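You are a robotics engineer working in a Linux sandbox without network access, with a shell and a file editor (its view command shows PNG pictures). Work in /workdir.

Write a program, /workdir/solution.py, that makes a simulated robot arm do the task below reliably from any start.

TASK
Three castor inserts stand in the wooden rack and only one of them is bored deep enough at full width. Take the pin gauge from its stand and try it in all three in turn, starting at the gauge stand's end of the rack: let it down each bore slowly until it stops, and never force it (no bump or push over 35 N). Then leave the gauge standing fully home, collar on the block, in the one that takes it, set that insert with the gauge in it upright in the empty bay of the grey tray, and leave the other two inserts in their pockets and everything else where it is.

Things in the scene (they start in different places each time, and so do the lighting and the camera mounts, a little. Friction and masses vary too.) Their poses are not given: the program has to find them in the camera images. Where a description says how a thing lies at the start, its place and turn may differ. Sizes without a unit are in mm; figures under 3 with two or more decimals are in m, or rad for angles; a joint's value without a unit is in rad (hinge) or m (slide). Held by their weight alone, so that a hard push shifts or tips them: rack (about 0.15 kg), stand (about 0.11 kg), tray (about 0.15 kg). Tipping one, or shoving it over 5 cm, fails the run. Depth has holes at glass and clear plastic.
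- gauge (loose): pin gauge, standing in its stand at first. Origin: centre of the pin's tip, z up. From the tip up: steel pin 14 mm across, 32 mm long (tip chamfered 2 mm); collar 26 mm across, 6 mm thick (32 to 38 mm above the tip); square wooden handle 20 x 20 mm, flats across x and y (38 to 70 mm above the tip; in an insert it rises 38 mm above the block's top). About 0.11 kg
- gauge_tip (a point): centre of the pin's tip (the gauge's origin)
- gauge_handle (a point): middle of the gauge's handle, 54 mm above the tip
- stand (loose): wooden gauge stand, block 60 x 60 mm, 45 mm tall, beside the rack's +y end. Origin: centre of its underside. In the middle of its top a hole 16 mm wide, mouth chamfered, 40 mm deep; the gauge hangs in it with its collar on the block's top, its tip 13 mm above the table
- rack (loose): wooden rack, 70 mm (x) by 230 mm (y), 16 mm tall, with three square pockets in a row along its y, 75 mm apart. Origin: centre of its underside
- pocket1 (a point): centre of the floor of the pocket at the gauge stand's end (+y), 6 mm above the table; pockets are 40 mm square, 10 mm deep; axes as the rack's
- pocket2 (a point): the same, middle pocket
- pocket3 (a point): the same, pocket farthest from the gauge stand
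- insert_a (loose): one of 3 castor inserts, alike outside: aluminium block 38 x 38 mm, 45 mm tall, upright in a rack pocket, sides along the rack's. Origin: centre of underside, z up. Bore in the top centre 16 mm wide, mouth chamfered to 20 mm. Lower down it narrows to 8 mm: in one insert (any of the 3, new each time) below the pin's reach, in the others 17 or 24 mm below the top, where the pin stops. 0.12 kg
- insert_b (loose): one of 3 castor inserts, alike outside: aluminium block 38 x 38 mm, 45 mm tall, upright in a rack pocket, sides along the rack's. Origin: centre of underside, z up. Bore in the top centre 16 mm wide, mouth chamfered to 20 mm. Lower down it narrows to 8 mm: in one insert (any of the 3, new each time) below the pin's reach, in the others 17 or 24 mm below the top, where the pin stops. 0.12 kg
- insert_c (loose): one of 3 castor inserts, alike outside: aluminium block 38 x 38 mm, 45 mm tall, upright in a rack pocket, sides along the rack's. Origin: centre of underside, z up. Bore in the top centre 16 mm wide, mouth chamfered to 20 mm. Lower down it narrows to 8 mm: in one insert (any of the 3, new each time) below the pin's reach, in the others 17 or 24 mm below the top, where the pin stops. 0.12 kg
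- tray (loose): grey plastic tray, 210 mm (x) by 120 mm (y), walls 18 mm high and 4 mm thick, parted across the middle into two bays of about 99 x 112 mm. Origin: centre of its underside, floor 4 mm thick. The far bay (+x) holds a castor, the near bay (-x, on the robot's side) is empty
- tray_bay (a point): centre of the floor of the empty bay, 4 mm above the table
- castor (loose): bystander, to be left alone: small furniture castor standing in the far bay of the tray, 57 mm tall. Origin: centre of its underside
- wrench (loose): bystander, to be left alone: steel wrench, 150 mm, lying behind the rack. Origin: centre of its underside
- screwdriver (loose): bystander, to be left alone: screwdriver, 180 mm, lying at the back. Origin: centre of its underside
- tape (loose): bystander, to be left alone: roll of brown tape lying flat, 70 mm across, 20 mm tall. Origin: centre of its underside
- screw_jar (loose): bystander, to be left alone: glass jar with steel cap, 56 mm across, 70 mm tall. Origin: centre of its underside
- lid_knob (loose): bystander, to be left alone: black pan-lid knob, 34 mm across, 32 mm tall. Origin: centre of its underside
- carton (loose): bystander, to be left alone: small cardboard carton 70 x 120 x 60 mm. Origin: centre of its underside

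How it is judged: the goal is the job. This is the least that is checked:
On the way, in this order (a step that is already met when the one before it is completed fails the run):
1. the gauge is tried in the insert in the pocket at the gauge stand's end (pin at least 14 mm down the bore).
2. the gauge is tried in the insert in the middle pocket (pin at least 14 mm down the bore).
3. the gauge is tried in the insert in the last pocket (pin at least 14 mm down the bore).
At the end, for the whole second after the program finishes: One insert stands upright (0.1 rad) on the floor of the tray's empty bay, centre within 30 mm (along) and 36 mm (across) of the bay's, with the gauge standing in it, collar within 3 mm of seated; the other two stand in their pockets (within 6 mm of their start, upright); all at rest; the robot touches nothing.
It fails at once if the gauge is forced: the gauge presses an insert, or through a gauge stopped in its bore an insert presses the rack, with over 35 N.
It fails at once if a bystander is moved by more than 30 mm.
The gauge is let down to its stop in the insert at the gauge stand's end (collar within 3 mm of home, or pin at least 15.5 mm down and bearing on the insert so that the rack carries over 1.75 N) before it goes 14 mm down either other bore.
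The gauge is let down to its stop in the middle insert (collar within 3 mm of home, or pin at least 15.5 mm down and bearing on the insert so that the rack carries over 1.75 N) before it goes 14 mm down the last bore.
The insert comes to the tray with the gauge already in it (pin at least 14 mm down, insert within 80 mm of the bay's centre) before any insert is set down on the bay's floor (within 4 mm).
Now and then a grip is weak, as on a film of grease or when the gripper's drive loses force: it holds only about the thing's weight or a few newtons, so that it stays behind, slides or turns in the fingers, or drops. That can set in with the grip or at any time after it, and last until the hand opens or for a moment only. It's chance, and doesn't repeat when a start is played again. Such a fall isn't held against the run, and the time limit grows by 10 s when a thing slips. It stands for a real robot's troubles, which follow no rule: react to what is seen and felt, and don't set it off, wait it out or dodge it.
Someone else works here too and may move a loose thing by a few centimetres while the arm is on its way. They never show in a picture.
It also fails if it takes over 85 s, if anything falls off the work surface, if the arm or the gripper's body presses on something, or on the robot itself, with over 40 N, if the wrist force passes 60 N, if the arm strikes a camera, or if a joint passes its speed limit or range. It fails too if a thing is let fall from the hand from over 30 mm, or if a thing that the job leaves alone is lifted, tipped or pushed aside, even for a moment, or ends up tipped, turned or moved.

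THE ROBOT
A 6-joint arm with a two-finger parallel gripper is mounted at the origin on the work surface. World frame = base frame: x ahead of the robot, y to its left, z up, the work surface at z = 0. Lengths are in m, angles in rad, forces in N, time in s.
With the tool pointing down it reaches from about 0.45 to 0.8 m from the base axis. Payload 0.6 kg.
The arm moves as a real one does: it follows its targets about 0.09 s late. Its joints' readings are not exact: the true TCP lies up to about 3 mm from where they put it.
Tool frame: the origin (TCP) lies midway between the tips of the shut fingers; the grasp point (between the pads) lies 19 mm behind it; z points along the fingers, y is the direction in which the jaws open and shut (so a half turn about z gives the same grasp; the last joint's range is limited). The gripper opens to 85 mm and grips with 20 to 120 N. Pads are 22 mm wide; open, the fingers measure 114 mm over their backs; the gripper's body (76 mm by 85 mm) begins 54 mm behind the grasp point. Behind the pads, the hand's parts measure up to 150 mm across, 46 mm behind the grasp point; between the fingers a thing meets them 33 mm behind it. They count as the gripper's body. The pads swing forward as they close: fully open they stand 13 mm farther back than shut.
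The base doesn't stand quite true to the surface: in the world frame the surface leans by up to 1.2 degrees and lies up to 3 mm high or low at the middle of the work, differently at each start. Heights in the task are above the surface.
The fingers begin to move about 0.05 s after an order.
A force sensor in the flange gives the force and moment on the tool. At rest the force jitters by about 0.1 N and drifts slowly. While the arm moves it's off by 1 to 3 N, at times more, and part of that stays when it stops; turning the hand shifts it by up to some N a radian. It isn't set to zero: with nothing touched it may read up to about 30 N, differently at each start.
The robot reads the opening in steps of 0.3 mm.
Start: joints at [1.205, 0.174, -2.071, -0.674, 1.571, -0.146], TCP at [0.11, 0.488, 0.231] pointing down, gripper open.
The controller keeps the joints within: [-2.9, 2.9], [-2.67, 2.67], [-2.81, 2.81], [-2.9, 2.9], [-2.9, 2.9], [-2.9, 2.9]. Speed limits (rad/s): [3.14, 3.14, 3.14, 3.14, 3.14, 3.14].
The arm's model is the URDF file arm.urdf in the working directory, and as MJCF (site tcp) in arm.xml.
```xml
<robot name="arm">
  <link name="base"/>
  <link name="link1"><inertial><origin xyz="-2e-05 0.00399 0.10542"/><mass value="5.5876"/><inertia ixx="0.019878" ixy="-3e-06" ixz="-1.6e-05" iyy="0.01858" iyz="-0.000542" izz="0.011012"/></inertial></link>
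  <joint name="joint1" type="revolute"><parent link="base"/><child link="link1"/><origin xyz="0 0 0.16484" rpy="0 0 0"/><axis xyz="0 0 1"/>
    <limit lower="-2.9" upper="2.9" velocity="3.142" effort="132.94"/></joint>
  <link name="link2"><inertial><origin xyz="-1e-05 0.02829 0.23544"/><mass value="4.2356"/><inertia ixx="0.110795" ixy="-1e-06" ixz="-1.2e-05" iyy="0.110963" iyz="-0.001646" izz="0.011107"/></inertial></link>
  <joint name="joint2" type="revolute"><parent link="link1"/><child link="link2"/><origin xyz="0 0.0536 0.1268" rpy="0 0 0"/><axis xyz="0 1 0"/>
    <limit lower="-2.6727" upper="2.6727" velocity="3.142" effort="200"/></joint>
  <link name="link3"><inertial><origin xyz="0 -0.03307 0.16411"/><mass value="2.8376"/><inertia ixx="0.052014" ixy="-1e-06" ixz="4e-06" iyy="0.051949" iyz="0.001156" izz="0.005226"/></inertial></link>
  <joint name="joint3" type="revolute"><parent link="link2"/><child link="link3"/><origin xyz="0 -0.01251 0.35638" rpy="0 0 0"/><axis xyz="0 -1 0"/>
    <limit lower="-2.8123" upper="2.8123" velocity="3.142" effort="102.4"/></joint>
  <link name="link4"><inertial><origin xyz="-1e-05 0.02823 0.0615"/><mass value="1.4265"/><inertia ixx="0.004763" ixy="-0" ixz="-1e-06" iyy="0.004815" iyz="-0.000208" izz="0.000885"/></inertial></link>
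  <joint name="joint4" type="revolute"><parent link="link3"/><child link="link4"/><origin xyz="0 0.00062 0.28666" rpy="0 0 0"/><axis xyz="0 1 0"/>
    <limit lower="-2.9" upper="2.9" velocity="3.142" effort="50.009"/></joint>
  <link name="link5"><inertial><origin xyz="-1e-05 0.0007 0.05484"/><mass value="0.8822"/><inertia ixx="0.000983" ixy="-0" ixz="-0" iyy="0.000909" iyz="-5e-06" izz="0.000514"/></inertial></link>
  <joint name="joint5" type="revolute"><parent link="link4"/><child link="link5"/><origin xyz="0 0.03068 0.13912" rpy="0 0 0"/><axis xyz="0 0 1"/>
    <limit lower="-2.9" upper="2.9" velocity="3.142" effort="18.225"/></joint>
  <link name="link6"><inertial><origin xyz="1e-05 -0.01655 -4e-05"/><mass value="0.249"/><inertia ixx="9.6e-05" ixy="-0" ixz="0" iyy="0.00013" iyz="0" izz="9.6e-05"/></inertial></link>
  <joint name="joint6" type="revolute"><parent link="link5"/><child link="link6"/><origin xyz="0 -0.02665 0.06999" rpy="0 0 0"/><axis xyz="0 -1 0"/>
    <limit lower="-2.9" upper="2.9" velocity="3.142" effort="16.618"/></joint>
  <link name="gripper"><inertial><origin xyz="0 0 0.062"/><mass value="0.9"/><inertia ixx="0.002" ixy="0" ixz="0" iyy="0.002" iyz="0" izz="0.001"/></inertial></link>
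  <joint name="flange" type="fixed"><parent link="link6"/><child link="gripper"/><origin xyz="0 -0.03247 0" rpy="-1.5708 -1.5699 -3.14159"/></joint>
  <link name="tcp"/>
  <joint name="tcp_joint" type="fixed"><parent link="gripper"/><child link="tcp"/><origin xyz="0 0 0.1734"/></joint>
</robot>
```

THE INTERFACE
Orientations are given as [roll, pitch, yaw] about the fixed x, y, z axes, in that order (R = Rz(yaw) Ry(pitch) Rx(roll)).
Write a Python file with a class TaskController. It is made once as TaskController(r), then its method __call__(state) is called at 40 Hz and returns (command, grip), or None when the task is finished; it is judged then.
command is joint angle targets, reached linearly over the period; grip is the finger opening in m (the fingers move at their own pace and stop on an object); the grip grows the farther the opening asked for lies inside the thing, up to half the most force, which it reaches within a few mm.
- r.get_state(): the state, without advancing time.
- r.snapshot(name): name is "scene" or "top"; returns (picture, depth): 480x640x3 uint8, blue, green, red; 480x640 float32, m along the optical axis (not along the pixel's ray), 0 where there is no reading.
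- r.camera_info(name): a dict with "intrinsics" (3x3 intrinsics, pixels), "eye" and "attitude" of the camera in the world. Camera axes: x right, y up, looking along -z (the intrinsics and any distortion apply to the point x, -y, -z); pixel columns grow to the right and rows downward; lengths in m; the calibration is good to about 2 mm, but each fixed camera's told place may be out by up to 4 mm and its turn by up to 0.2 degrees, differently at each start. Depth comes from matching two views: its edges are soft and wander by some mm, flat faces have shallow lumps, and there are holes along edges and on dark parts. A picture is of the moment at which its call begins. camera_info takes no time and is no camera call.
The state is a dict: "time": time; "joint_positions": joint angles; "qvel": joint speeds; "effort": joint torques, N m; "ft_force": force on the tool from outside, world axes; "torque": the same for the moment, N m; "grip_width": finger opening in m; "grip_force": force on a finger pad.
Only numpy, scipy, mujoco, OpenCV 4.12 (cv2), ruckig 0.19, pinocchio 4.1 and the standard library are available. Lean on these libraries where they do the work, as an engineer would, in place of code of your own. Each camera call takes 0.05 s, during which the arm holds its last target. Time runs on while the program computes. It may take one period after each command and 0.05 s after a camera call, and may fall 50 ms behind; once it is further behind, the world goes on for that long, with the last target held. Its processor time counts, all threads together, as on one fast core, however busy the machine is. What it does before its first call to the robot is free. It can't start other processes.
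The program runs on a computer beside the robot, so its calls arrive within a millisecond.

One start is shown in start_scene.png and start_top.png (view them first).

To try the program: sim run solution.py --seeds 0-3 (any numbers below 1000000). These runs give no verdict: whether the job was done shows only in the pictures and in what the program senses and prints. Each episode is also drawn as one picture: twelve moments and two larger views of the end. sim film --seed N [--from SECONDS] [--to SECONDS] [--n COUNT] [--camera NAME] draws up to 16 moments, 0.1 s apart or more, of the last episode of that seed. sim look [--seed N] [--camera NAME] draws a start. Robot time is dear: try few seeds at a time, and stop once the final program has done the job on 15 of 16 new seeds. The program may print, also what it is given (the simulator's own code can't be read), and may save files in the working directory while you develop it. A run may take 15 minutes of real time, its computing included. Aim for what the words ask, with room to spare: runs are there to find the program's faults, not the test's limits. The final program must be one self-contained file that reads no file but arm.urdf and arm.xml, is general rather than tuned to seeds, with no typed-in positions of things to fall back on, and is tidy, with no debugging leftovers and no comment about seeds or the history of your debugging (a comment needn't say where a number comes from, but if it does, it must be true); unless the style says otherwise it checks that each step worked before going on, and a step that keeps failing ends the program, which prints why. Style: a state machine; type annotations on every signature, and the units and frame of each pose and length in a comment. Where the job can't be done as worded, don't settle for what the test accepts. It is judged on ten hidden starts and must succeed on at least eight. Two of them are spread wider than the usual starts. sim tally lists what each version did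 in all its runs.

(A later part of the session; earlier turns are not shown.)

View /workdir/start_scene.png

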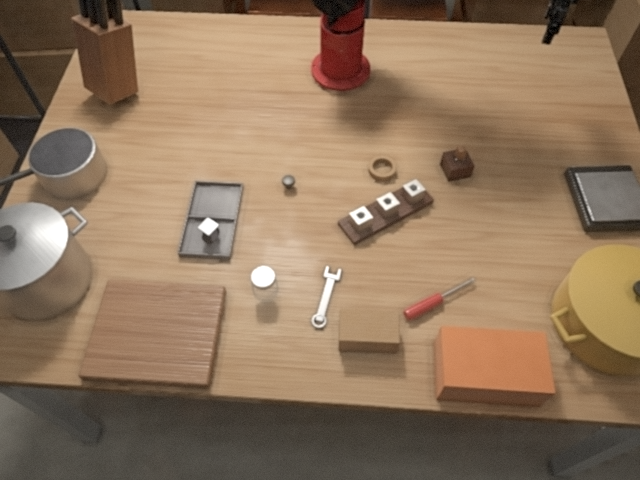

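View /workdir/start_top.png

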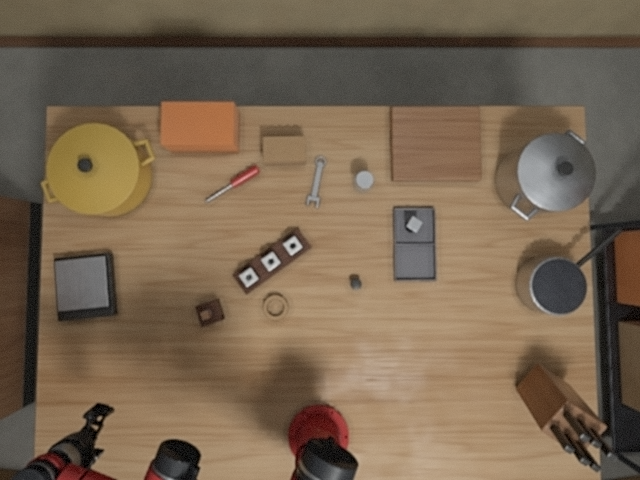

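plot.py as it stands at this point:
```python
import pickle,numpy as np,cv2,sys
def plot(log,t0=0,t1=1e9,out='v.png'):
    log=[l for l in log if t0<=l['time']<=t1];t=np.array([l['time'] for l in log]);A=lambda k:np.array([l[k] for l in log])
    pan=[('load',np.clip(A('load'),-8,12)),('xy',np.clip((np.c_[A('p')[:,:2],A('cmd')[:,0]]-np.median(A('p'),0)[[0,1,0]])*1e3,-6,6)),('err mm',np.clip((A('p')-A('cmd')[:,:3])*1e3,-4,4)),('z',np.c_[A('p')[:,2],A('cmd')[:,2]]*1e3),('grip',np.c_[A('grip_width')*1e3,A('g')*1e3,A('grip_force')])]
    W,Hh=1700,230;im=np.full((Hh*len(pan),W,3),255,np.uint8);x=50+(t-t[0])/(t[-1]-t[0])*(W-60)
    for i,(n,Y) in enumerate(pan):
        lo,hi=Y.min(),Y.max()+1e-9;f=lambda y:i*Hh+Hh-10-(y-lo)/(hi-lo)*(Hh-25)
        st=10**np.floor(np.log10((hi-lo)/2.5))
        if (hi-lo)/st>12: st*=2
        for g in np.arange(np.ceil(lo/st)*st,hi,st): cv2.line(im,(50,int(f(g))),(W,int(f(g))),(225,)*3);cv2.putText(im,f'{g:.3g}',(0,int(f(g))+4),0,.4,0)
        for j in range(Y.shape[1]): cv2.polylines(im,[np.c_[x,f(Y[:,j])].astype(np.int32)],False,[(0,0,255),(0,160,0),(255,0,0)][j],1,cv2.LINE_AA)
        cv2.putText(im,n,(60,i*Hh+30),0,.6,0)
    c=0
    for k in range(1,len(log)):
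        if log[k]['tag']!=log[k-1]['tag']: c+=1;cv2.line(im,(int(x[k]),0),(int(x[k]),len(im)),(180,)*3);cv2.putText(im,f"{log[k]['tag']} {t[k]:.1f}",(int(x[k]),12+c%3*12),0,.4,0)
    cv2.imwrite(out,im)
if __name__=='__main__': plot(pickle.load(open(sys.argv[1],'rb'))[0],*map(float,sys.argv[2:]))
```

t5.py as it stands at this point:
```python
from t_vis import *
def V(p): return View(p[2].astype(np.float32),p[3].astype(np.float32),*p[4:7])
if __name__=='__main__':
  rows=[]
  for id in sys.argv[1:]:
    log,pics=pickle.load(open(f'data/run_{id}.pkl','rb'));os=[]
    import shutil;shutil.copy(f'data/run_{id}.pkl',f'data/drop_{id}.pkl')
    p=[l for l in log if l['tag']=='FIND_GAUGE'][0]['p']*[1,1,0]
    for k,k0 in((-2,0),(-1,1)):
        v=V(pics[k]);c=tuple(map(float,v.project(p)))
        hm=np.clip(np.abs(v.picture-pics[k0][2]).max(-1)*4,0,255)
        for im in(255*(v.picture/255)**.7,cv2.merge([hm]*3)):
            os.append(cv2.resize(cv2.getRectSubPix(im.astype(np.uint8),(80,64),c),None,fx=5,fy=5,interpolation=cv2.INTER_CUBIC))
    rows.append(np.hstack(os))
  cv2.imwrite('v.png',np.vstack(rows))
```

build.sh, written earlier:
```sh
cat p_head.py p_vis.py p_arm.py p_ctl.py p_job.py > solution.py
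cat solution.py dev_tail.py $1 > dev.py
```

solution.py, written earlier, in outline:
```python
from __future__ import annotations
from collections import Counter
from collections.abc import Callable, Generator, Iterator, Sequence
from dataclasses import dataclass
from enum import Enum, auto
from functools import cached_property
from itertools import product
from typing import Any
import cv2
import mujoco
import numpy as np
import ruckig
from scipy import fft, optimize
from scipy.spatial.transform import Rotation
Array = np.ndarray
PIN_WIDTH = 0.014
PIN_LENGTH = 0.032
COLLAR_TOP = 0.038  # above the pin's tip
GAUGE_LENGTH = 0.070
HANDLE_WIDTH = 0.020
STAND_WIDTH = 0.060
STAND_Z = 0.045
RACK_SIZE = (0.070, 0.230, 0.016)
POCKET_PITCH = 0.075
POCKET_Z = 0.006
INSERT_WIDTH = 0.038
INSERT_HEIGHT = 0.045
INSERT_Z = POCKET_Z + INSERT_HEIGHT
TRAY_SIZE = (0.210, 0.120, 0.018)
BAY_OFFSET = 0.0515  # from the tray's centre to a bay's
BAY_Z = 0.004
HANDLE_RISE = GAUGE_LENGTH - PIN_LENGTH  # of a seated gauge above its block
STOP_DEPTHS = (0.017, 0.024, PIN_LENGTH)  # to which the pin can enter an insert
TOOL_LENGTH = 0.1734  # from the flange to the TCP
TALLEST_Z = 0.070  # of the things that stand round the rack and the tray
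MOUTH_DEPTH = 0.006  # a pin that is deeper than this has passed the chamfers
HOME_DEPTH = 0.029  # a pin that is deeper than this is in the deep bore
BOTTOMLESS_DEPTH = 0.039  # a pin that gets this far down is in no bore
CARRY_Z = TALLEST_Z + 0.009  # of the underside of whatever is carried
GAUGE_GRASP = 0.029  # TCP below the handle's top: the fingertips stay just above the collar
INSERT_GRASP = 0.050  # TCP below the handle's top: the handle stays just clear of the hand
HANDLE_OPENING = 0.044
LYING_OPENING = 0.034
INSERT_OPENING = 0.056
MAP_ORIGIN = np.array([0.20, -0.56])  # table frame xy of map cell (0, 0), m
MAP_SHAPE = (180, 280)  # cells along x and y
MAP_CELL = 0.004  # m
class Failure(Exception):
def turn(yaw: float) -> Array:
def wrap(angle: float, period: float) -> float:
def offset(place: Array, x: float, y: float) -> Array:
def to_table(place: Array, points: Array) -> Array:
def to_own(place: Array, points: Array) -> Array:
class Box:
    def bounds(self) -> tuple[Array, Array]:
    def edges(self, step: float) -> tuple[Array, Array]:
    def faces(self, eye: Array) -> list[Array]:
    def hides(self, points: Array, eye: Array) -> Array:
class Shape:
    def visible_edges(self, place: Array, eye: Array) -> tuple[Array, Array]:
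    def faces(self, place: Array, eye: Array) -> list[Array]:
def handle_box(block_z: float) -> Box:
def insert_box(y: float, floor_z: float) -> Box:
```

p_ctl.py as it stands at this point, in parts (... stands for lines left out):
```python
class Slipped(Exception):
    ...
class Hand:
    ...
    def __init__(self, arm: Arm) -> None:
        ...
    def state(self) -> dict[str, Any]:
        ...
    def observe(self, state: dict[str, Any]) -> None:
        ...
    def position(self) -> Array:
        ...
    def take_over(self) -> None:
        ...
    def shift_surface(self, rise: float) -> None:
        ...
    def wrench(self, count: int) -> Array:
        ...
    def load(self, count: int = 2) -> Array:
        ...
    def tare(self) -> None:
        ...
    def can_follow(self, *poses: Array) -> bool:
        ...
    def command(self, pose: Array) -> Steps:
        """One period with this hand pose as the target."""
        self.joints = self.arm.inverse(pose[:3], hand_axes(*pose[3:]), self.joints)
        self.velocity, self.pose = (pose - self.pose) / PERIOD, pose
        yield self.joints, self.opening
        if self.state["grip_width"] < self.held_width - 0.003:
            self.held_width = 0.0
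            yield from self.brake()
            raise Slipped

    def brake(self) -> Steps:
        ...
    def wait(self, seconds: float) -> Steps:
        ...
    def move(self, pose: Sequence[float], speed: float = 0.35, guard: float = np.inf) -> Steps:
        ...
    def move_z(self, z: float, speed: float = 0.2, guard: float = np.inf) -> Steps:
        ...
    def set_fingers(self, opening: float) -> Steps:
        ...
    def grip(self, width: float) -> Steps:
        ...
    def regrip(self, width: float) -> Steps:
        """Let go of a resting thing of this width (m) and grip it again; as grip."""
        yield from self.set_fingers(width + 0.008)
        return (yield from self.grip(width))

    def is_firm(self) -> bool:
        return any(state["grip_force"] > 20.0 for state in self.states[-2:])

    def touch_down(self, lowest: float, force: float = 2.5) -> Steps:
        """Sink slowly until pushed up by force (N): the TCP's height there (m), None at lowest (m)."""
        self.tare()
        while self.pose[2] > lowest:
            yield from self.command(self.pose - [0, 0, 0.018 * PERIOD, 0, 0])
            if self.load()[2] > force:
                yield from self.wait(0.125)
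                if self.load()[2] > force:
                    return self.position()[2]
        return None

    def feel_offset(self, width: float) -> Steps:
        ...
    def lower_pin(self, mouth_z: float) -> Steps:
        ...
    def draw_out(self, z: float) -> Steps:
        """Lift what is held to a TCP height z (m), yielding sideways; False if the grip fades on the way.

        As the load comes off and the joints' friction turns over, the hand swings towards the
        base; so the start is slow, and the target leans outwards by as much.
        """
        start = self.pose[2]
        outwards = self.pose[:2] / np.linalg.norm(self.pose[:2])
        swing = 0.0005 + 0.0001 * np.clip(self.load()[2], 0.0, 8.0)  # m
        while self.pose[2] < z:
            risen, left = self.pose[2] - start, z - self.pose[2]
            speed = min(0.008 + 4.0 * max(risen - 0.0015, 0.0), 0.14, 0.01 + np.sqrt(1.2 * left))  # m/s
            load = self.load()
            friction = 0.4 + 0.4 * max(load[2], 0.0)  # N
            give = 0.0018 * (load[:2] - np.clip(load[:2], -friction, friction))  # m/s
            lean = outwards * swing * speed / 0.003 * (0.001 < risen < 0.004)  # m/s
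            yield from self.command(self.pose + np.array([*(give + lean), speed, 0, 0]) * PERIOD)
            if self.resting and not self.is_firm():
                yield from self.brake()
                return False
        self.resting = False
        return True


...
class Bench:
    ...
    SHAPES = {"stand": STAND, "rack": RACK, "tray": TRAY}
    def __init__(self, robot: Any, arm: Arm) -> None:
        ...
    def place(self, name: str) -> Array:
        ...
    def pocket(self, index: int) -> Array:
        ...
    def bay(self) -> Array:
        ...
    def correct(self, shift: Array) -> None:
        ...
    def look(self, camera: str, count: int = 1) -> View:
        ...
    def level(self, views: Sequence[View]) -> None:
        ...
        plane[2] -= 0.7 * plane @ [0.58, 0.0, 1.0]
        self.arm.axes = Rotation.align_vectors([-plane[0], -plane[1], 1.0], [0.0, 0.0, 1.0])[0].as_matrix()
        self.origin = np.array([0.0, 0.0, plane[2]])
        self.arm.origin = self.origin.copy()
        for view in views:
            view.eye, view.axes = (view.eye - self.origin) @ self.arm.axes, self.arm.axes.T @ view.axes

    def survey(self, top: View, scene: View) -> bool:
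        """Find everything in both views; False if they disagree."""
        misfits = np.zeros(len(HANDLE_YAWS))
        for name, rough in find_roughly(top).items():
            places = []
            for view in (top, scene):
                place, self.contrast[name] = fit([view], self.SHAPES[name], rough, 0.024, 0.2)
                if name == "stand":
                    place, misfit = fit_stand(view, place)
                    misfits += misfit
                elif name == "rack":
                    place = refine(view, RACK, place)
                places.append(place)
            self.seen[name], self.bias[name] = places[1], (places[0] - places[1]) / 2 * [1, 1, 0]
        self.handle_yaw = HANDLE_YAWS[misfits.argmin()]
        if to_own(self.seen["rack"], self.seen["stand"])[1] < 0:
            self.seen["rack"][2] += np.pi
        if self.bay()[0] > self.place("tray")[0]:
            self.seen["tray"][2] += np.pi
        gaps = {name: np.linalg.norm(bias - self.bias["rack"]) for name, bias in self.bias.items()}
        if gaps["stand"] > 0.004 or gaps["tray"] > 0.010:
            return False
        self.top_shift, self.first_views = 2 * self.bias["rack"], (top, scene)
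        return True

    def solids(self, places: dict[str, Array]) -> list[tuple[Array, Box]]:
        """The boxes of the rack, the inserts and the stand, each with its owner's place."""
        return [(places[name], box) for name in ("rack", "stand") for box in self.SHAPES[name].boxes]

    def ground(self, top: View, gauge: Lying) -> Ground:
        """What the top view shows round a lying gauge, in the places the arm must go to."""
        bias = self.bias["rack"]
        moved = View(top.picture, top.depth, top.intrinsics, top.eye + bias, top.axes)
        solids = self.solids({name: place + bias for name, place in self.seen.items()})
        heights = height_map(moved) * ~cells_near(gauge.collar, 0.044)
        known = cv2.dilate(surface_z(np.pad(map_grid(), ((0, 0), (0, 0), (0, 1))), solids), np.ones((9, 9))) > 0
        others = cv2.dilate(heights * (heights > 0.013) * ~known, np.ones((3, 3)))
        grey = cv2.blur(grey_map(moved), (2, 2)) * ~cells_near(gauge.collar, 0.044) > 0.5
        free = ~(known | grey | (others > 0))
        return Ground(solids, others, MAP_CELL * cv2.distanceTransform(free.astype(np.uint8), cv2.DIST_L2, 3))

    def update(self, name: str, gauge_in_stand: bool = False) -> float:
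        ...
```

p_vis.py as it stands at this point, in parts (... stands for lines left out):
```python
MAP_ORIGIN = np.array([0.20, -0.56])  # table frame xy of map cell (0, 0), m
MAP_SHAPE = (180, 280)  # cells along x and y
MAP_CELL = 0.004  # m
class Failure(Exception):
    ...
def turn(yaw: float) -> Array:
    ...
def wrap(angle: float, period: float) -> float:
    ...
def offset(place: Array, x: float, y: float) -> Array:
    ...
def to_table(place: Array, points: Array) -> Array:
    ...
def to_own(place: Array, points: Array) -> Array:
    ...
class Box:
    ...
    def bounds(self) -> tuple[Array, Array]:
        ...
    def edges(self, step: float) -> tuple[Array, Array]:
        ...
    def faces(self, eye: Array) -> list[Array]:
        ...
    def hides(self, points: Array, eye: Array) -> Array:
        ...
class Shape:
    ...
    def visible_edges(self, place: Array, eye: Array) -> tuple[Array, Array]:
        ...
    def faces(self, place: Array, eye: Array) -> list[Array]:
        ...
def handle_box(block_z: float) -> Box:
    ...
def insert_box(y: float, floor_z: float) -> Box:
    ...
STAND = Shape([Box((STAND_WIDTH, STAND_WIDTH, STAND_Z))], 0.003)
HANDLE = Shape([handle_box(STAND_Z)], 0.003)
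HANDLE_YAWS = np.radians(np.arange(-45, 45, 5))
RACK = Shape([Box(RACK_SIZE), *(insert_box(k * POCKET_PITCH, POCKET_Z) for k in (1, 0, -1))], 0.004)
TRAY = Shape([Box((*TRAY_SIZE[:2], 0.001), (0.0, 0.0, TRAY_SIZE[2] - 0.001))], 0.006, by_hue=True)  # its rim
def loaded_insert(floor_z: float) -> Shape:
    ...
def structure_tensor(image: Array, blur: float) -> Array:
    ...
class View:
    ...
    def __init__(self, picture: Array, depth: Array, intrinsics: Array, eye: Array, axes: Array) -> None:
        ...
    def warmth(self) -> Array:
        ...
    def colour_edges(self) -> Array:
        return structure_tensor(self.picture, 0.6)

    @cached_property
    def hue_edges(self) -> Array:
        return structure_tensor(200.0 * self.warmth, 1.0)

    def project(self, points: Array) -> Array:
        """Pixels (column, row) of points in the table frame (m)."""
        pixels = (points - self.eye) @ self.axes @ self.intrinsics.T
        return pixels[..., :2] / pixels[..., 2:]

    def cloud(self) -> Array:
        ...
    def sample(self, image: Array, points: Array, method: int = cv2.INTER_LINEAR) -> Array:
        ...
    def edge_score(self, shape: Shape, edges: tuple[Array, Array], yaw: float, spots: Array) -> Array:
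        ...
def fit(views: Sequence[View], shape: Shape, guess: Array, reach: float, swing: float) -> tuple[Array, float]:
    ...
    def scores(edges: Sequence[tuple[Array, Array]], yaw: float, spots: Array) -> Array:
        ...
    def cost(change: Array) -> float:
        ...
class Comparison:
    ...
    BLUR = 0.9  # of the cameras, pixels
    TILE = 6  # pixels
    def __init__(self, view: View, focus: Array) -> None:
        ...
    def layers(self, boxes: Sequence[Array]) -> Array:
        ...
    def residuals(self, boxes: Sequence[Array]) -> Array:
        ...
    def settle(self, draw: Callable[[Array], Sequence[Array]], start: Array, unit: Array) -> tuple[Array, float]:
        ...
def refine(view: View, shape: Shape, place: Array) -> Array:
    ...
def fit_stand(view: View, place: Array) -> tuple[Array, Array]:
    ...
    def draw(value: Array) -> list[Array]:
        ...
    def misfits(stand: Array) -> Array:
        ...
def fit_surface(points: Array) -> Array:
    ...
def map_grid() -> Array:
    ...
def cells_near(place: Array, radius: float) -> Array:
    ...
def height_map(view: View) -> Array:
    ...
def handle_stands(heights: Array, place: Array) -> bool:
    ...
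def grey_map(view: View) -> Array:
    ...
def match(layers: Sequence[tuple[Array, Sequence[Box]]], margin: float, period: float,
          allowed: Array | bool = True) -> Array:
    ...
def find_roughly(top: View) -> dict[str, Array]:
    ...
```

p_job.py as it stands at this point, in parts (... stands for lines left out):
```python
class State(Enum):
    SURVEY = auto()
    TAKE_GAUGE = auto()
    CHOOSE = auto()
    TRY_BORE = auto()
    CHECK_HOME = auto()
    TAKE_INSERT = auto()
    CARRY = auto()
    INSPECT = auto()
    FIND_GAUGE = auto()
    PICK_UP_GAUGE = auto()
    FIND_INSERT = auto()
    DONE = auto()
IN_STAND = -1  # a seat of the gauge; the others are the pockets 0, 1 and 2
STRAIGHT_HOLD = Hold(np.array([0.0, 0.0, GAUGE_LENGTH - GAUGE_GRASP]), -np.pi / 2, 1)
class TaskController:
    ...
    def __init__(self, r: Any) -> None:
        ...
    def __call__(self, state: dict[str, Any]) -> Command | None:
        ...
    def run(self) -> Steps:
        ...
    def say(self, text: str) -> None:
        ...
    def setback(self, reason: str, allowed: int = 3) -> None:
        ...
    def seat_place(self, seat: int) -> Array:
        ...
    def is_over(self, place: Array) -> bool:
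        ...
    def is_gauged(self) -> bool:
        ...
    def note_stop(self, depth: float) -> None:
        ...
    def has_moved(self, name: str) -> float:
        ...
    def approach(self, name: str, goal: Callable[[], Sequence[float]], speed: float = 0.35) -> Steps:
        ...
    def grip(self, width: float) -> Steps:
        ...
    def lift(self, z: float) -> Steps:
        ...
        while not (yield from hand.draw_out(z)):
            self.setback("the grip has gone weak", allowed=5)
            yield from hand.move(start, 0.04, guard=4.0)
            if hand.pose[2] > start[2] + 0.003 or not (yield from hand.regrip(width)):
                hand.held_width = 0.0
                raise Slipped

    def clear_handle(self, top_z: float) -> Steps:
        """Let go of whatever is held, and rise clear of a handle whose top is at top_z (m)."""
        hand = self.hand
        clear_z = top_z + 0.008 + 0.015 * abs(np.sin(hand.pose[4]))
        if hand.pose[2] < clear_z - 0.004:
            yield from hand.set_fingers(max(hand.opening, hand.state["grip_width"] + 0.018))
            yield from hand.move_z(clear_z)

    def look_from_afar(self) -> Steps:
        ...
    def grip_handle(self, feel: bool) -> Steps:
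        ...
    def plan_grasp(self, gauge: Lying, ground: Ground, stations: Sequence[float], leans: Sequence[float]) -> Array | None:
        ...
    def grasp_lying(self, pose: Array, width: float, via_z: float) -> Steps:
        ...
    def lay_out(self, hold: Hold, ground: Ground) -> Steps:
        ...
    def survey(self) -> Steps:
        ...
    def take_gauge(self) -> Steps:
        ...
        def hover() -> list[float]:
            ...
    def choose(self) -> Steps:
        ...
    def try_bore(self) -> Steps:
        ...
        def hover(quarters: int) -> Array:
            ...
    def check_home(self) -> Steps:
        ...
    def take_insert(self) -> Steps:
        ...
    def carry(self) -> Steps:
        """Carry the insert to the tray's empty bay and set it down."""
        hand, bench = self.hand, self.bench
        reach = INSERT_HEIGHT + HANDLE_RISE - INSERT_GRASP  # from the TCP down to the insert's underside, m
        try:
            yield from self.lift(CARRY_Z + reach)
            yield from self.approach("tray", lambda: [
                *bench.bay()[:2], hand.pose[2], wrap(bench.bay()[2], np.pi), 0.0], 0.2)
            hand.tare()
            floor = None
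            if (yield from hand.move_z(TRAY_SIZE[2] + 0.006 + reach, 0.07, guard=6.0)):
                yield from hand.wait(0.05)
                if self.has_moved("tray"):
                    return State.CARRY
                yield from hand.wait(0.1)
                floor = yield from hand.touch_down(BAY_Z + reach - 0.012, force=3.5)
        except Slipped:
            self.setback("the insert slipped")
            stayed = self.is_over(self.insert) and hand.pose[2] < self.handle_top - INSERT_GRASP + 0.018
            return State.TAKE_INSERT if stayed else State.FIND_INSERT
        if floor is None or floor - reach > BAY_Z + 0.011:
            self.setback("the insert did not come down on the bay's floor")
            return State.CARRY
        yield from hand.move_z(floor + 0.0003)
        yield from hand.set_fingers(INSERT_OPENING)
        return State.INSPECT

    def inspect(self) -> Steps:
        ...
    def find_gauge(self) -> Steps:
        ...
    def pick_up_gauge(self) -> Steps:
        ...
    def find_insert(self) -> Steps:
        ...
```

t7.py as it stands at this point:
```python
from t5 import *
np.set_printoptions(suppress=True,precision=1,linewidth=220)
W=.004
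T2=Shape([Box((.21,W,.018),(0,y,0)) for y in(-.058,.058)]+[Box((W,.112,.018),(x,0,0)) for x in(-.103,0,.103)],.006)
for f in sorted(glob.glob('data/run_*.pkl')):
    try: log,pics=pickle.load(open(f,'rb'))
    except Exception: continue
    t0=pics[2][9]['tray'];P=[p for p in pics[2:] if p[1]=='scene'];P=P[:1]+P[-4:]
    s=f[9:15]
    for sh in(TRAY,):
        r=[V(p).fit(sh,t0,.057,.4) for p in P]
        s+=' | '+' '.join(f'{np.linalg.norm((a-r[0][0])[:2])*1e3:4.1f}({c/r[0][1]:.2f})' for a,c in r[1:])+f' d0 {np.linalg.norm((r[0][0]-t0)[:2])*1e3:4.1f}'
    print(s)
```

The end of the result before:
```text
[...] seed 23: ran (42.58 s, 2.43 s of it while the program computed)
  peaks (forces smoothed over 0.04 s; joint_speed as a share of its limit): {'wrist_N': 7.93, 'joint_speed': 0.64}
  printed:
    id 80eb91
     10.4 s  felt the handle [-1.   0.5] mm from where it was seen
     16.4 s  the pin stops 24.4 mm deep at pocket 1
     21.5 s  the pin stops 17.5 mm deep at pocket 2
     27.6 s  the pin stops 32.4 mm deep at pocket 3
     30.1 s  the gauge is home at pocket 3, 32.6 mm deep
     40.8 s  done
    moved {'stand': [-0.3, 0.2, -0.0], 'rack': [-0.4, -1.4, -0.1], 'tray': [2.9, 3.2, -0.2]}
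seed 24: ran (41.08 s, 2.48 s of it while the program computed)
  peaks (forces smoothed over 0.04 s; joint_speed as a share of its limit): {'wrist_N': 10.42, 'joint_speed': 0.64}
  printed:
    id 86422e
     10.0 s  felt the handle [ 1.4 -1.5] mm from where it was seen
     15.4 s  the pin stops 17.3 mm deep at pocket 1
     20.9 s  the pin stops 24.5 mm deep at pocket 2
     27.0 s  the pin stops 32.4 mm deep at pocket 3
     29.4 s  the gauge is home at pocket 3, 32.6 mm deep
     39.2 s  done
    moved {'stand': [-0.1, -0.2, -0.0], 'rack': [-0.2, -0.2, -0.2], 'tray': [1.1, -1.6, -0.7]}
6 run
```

```bash
cd /workdir; python plot.py data/run_f1ef0d.pkl 32 46; cat > t12.py <<'E'
from t5 import *
np.set_printoptions(suppress=True,precision=1,linewidth=220);U=np.array([1e3,1e3,57])
log,pics=pickle.load(open(f'data/run_{sys.argv[1]}.pkl','rb'));rows=[]
for k in(0,2,4):
    vs=[V(pics[k]),V(pics[k+1])]
    for v,p in zip(vs,pics[2:4]): v.eye,v.axes=p[5],p[6]
    r=find_roughly(vs[0]);row=[]
    for n,sh,w in(('stand',STAND,26),('rack',RACK,60),('tray',TRAY,60)):
        o=[fit([v],sh,r[n],.024,.2) for v in vs];print(k,n,r[n]*U,[(a*U,round(c,1)) for a,c in o],[fit_stand(v,a[0])[0]*U for v,a in zip(vs,o)] if n=='stand' else '')
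        row+=[cv2.resize(draw(v,sh,a[0],w=w),(280,280)) for v,a in zip(vs,o)]
    rows.append(np.hstack(row))
cv2.imwrite('v2.png',np.vstack(rows))
E
python t12.py ade4de
```

View /workdir/v.png

View /workdir/v2.png

```text
0 stand [700.  136.  -24.9] [(array([672.9, 125.5, -26.8]), np.float64(3.0)), (array([696.1, 133. , -27.8]), np.float64(4.0))] [array([676.2, 126.8, -26.1]), array([696.4, 132.8, -27.9])]
0 rack [ 632.  -104.   -39.8] [(array([ 632.8, -101.4,  -38.1]), np.float64(4.2)), (array([ 632.1, -105.6,  -37.7]), np.float64(3.7))] 
0 tray [ 536.  -420.    -9.9] [(array([ 536.9, -416.7,   -5.3]), np.float64(3.8)), (array([ 536.1, -419.5,   -5.2]), np.float64(3.7))] 
2 stand [700.  136.  -24.9] [(array([673.2, 125.4, -26.6]), np.float64(3.0)), (array([696. , 132.8, -27.6]), np.float64(4.0))] [array([676.5, 127. , -26.1]), array([696.4, 132.8, -27.8])]
2 rack [ 632.  -104.   -39.8] [(array([ 632.8, -101.3,  -38. ]), np.float64(4.3)), (array([ 632.2, -105.6,  -37.7]), np.float64(3.7))] 
2 tray [ 536.  -420.    -9.9] [(array([ 536.8, -416.7,   -5.2]), np.float64(3.8)), (array([ 536.2, -419.6,   -5.1]), np.float64(3.7))] 
4 stand [700.  136.  -24.9] [(array([698.5, 136.1, -29.1]), np.float64(2.9)), (array([696. , 132.8, -27.6]), np.float64(4.0))] [array([699.7, 136.1, -27.9]), array([696.4, 132.8, -27.8])]
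4 rack [ 632.  -104.   -39.8] [(array([ 632.8, -101.2,  -38. ]), np.float64(4.3)), (array([ 632.1, -105.6,  -37.8]), np.float64(3.7))] 
4 tray [ 536.  -420.    -9.9] [(array([ 536.8, -416.7,   -5.3]), np.float64(3.8)), (array([ 536.1, -419.5,   -5.2]), np.float64(3.7))]
```

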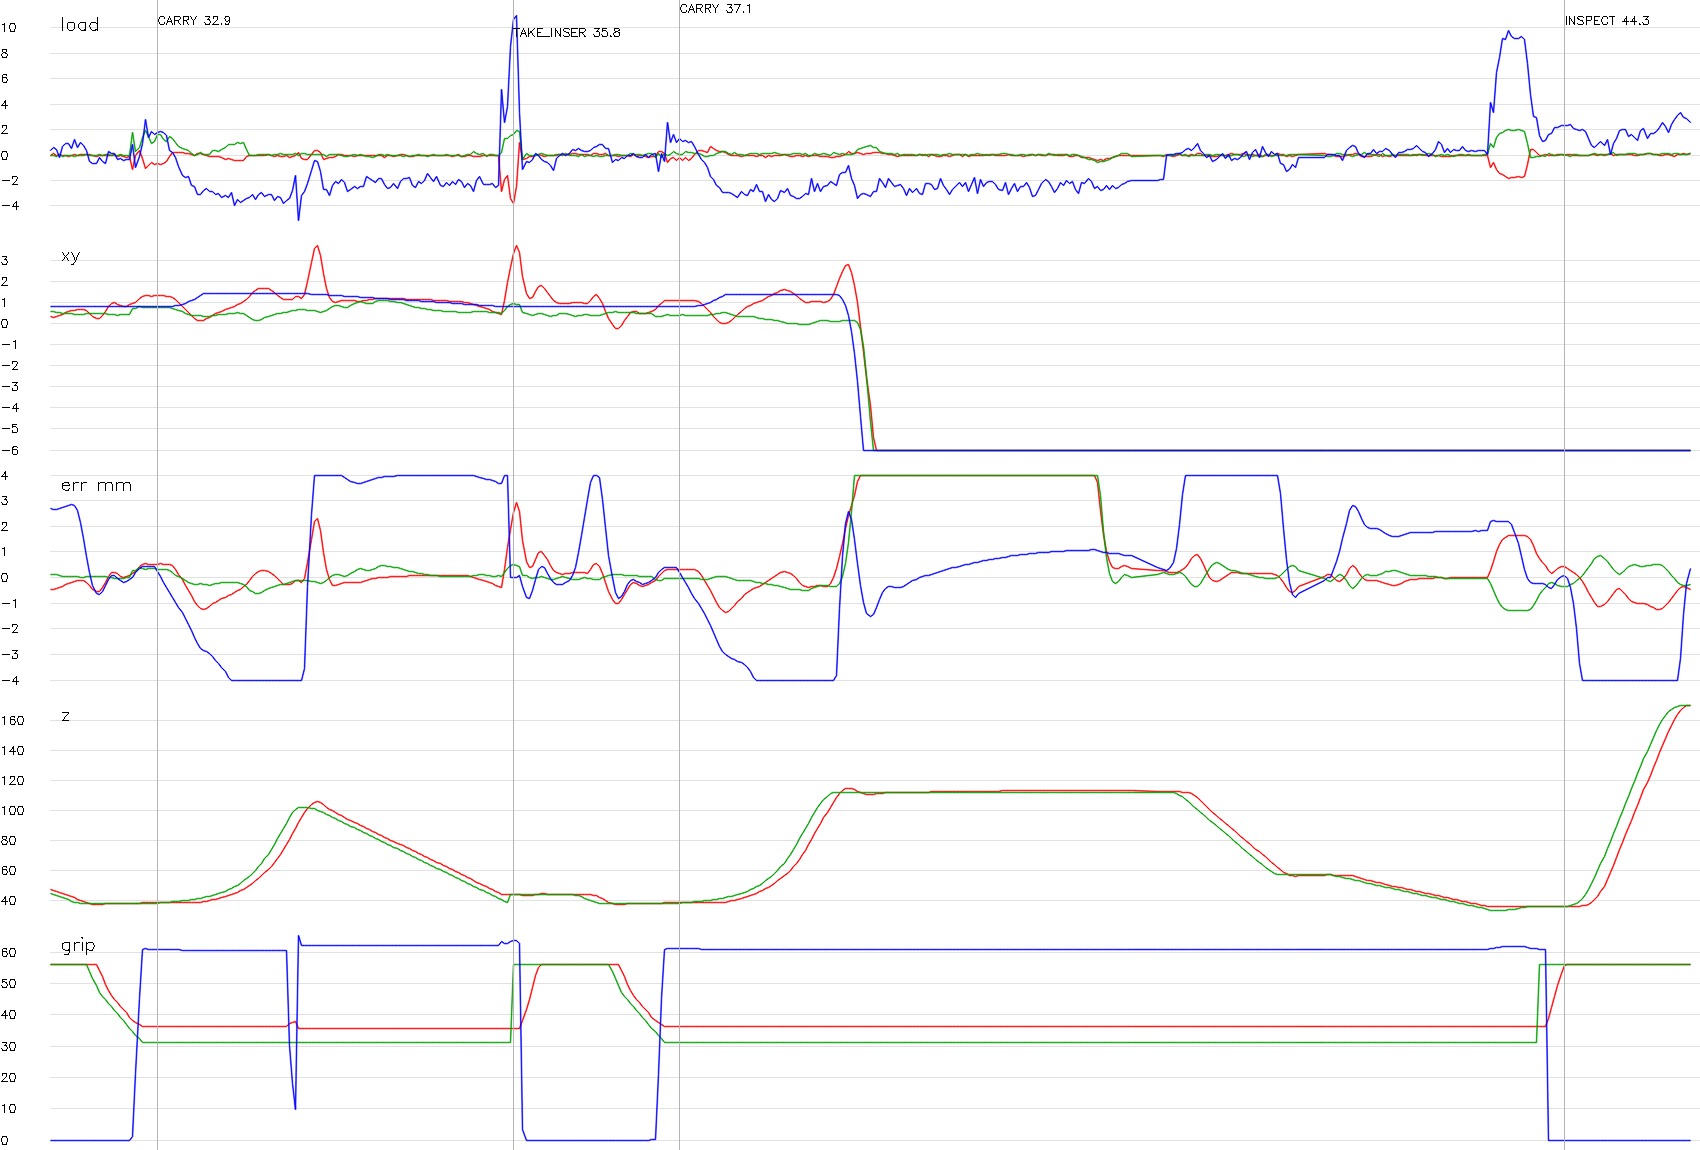

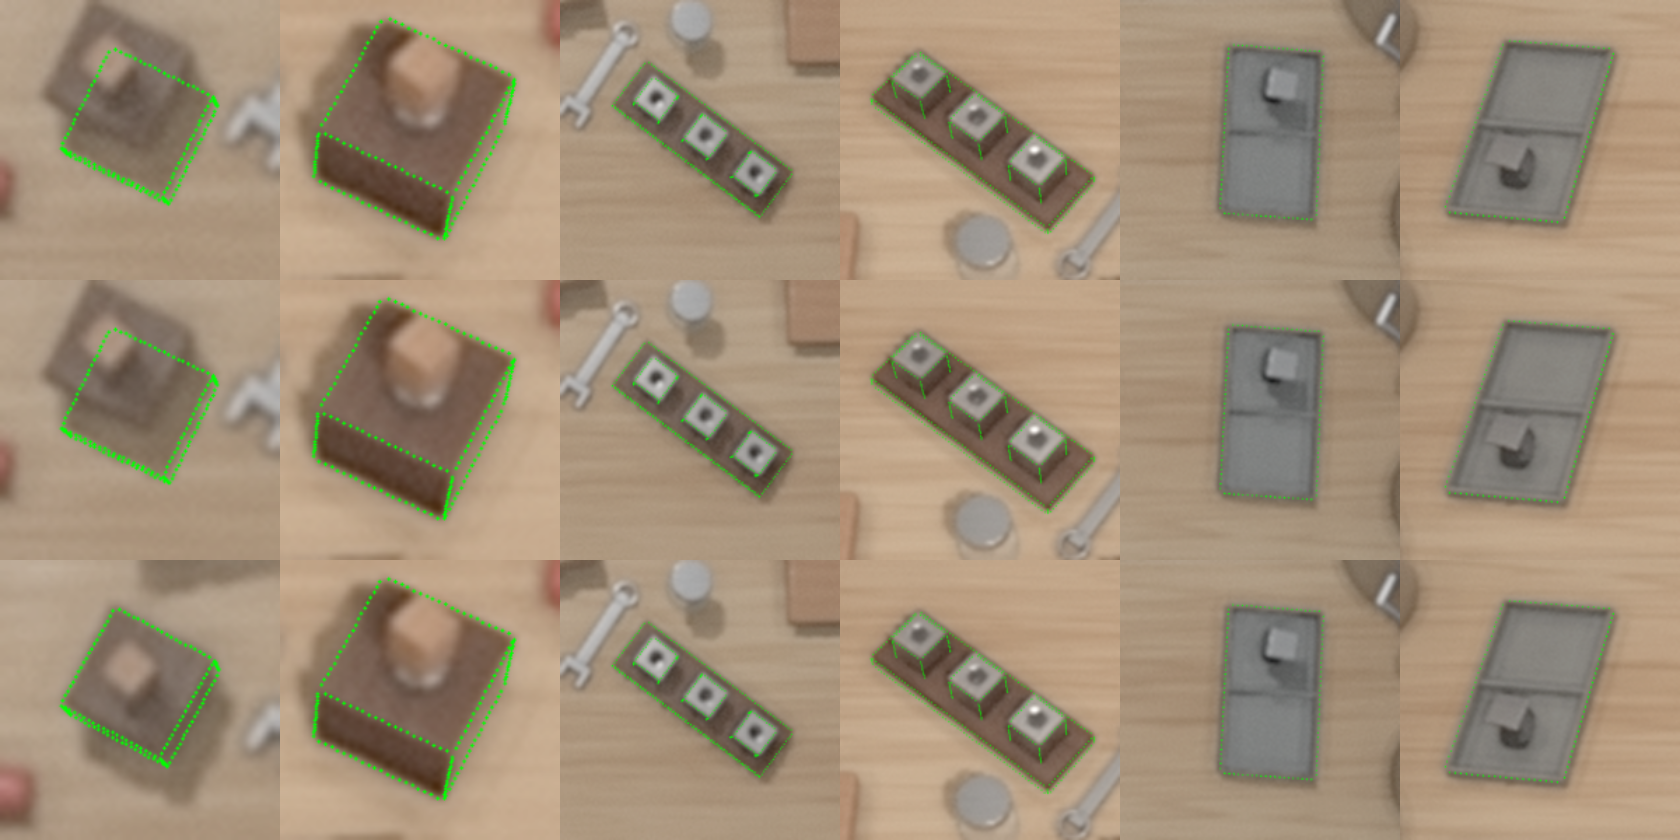

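```bash
cd /workdir; python - <<'E'
def rep(s,a,b):
    assert a in s,a
    return s.replace(a,b)
s=open('p_ctl.py').read()
a=s.index('    def survey(');b=s.index('    def solids')
s=s[:a]+'''    def survey(self, top: View, scene: View) -> bool:
        """Find everything in both views; False if they disagree."""
        rough = find_roughly(top)
        racks = [refine(view, RACK, fit([view], RACK, rough["rack"], 0.021, 0.2)[0]) for view in (top, scene)]
        shift = (racks[0] - racks[1]) * [1, 1, 0]
        views = [top.moved(-shift), scene]
        stand, tray = (fit(views, self.SHAPES[name], rough[name] - shift, 0.012, 0.25)[0] for name in ("stand", "tray"))
        stands, misfits = zip(*(fit_stand(view, stand) for view in views))
        gap = (stands[0] - stands[1]) * [1, 1, 0]
        if np.linalg.norm(shift) > 0.025 or abs(racks[0][2] - racks[1][2]) > 0.04 or np.linalg.norm(gap) > 0.008:
            return False
        self.seen = {"stand": stands[1], "rack": racks[1], "tray": tray}
        self.bias = {"stand": (shift + gap) / 2, "rack": shift / 2, "tray": shift / 2}
        self.contrast = {name: fit([scene], self.SHAPES[name], place, 0.0, 0.0)[1] for name, place in self.seen.items()}
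        self.handle_yaw = HANDLE_YAWS[sum(misfits).argmin()]
        self.top_shift, self.first_views = shift, views
        if to_own(self.seen["rack"], self.seen["stand"])[1] < 0:
            self.seen["rack"][2] += np.pi
        if self.bay()[0] > self.place("tray")[0]:
            self.seen["tray"][2] += np.pi
        return True

'''+s[b:]
s=rep(s,"moved = View(top.picture, top.depth, top.intrinsics, top.eye + bias, top.axes)","moved = top.moved(bias)")
open('p_ctl.py','w').write(s)
s=open('p_vis.py').read()
s=rep(s,"    def project(","""    def moved(self, shift: Array) -> View:
        \"\"\"The same view with everything in it taken to lie shift (table frame, m) farther on.\"\"\"
        return View(self.picture, self.depth, self.intrinsics, self.eye + shift, self.axes)

    def project(""")
open('p_vis.py','w').write(s)
s=open('p_job.py').read()
a=s.index('    def lift(');b=s.index('    def clear_handle')
s=s[:a]+'''    def lift(self, z: float, guided: float = 0.03) -> Steps:
        """Lift what is held to a TCP height z (m).

        If the grip fades, the thing is put back and gripped anew, unless it is firmly held again
        and already farther than guided (m) from where it stood.
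        """
        hand = self.hand
        start, width = hand.pose, hand.held_width
        while not (yield from hand.draw_out(z)):
            self.setback("the grip has gone weak", allowed=5)
            if hand.is_firm() and hand.position()[2] > start[2] + guided:
                continue
            yield from hand.move(start, 0.04, guard=4.0)
            if hand.pose[2] > start[2] + 0.003 or not (yield from hand.regrip(width)):
                hand.held_width = 0.0
                raise Slipped

'''+s[b:]
s=rep(s,"self.lift(CARRY_Z + reach)","self.lift(CARRY_Z + reach, guided=0.008)")
s=rep(s,"0.012, force=3.5)","0.012)")
open('p_job.py','w').write(s)
s=open('p_ctl.py').read()
s=rep(s,'''def touch_down(self, lowest: float, force: float = 2.5) -> Steps:
        """Sink slowly until pushed up by force (N): the TCP's height there (m), None at lowest (m)."""
''','''def touch_down(self, lowest: float) -> Steps:
        """Sink slowly until something is touched: the TCP's height there (m), or None at lowest (m)."""
        force = 2.5  # N
''')
s=rep(s,'''                yield from self.brake()
                return False''','''                yield from self.brake()
                yield from self.wait(2 * PERIOD)
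                return False''')
open('p_ctl.py','w').write(s)
E
sh build.sh; cat > t13.py <<'E'
import sys,glob,pickle,time
from solution import *
np.set_printoptions(suppress=True,precision=1,linewidth=220);U=np.array([1e3,1e3,57])
def V(p): return View(p[2].astype(np.float32),p[3].astype(np.float32),*p[4:7])
def margin(v,sh,pl):
    st=np.arange(-.057,.058,.003);sp=pl[:2]+np.stack(np.meshgrid(st,st),-1).reshape(-1,2);e=sh.visible_edges(pl,v.eye)
    T=np.max([v.edge_score(sh,e,pl[2]+y,sp) for y in np.linspace(-.4,.4,17)],0);far=np.linalg.norm(sp-pl[:2],axis=1)>.009
    return round(float(T[far].max()/T[~far].max()),2)
for f in sorted(glob.glob('data/run_*.pkl')):
    try: log,pics=pickle.load(open(f,'rb'))
    except Exception: continue
    vs=[V(pics[0]),V(pics[1])];b=Bench(None,Arm());b.level(vs);t=time.process_time();ok=b.survey(*vs);t=time.process_time()-t
    hs=V([p for p in pics[2:] if p[1]=='scene' and p[7][2]<.2][0]);hr=[V(p) for p in pics[2:] if p[8]>.01 and p[8]<.03][:2]
    print(f[9:15],ok,f'{t:.2f}','gap',(b.bias['stand']-b.bias['rack'])[:2]*2e3,'S',b.seen['stand'][:2]*1e3,'R',b.seen['rack']*U,'T',b.seen['tray']*U,margin(hs,STAND,b.seen['stand']),[margin(h,RACK,b.seen['rack']) for h in hr])
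E
OMP_NUM_THREADS=1 python t13.py
```

```text
07f65d True 0.78 gap [-0.5  1.8] S [600.7 159.7] R [591.9 -80.4   8. ] T [ 541.4 -421.9    2.7] 0.78 [0.82, 0.81]
2a9b03 True 0.68 gap [0.5 0.2] S [498.8 326.8] R [638.1  58.6  24.4] T [ 490.1 -370.7    2.8] 0.89 [0.8, 0.83]
353e0f True 0.89 gap [ 0.9 -2.1] S [344.2 312.6] R [530.2 138.7  24.4] T [ 456.1 -178.5   -3.8] 0.75 [0.83, 0.85]
43e26c True 0.87 gap [-1.9 -0.7] S [545.  305.5] R [615.8  65.   -3.1] T [ 580.5 -222.6   -6.6] 0.8 [0.79, 0.77]
4c0b80 True 0.86 gap [ 1.  -0.1] S [413.5 349.2] R [557.7  76.6   8.4] T [ 578.6 -320.3   -2.1] 0.78 [0.83, 0.83]
65f434 True 0.74 gap [-0.5  0.5] S [524.3 245.6] R [599.5 -12.7  -4.9] T [ 492.  -239.6   -1.5] 0.81 [0.84, 0.85]
723000 True 0.43 gap [1.2 0.5] S [577.4 295.2] R [673.8  23.5   6.5] T [ 491.2 -309.     2.6] 0.88 [0.79, 0.82]
76fa3b True 0.63 gap [0.5 1.5] S [648.8 219. ] R [652.4 -40.6 -15.9] T [ 527.5 -349.5    7.1] 0.89 [0.8, 0.87]
7e8d8c True 0.73 gap [-0.4  0.1] S [482.8 248.6] R [609.6   4.3   3.2] T [ 474.1 -322.9   -7.8] 0.77 [0.76, 0.82]
807ace True 0.69 gap [ 0.8 -0.2] S [449.5 271.6] R [515.8 -46.7  10.1] T [ 575.2 -410.4    7.8] 0.81 [0.82, 0.83]
80eb91 True 0.69 gap [0.9 0.2] S [619.5 254.1] R [623.1 -38.5 -17.9] T [ 505.3 -388.6    3. ] 0.85 [0.8, 0.79]
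86422e True 0.88 gap [-0.6  1. ] S [368.7 215.2] R [472.9 -46.1  18. ] T [ 573.3 -246.3    6.3] 0.72 [0.81, 0.79]
911965 True 1.02 gap [ 2.9 -0.4] S [562.4 118.1] R [ 428.5 -118.1  -30.4] T [ 457.8 -357.3   -3.6] 0.82 [0.86, 0.87]
a29b1a True 0.69 gap [ 1.2 -0.2] S [447.1 353. ] R [545.9  83.9   3.3] T [ 439.3 -415.6   -1.1] 0.87 [0.81, 0.83]
ade4de True 0.67 gap [-0.4 -0.1] S [696.4 132.8] R [ 629.6 -105.1  -37.9] T [ 535.1 -419.8   -5.3] 0.77 [0.83, 0.84]
b2766a True 0.75 gap [-1.1  1.1] S [543.6 186.6] R [511.8 -45.8 -29.3] T [ 500.3 -343.    -0.4] 0.8 [0.82, 0.83]
b7d326 True 0.72 gap [ 0.4 -0.5] S [477.3 169.5] R [510.1 -49.6  -2.4] T [ 566.3 -331.6    8.4] 0.73 [0.89, 0.91]
bbdef9 True 0.81 gap [-0.6 -0.7] S [633.1 178.3] R [627.8 -39.2 -23.6] T [ 533.6 -307.3    5.7] 0.79 [0.79, 0.79]
c58efd True 0.56 gap [-0.1 -0.8] S [500.6 226.9] R [607.5 -51.2   5.2] T [ 444.2 -224.8   -3.1] 0.78 [0.76, 0.81]
ca55df True 0.80 gap [-0.7  1.2] S [591.9 238.3] R [660.5 -75.1  -9.2] T [ 536.2 -419.9    2.2] 0.87 [0.8, 0.82]
d94987 True 0.53 gap [-0.2  1.9] S [481.7 146.5] R [576.9 -85.5   6.3] T [ 522.4 -366.5   -2.2] 0.77 [0.8, 0.8]
f1ef0d True 0.44 gap [-2.1 -0.8] S [474.3 309.3] R [638.5  88.1  22. ] T [ 523.8 -305.7   -4.6] 0.72 [0.79, 0.8]
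f61ef7 True 0.45 gap [1.4 1.4] S [458.  244.7] R [685.6  49.6  16.4] T [ 467.6 -278.8   -0.9] 0.75 [0.79, 0.8]
fdd528 True 0.67 gap [-0.7 -1.1] S [454.1 357.8] R [532.6 102.4   1.5] T [ 508.6 -411.9    8. ] 0.74 [0.78, 0.8]
```

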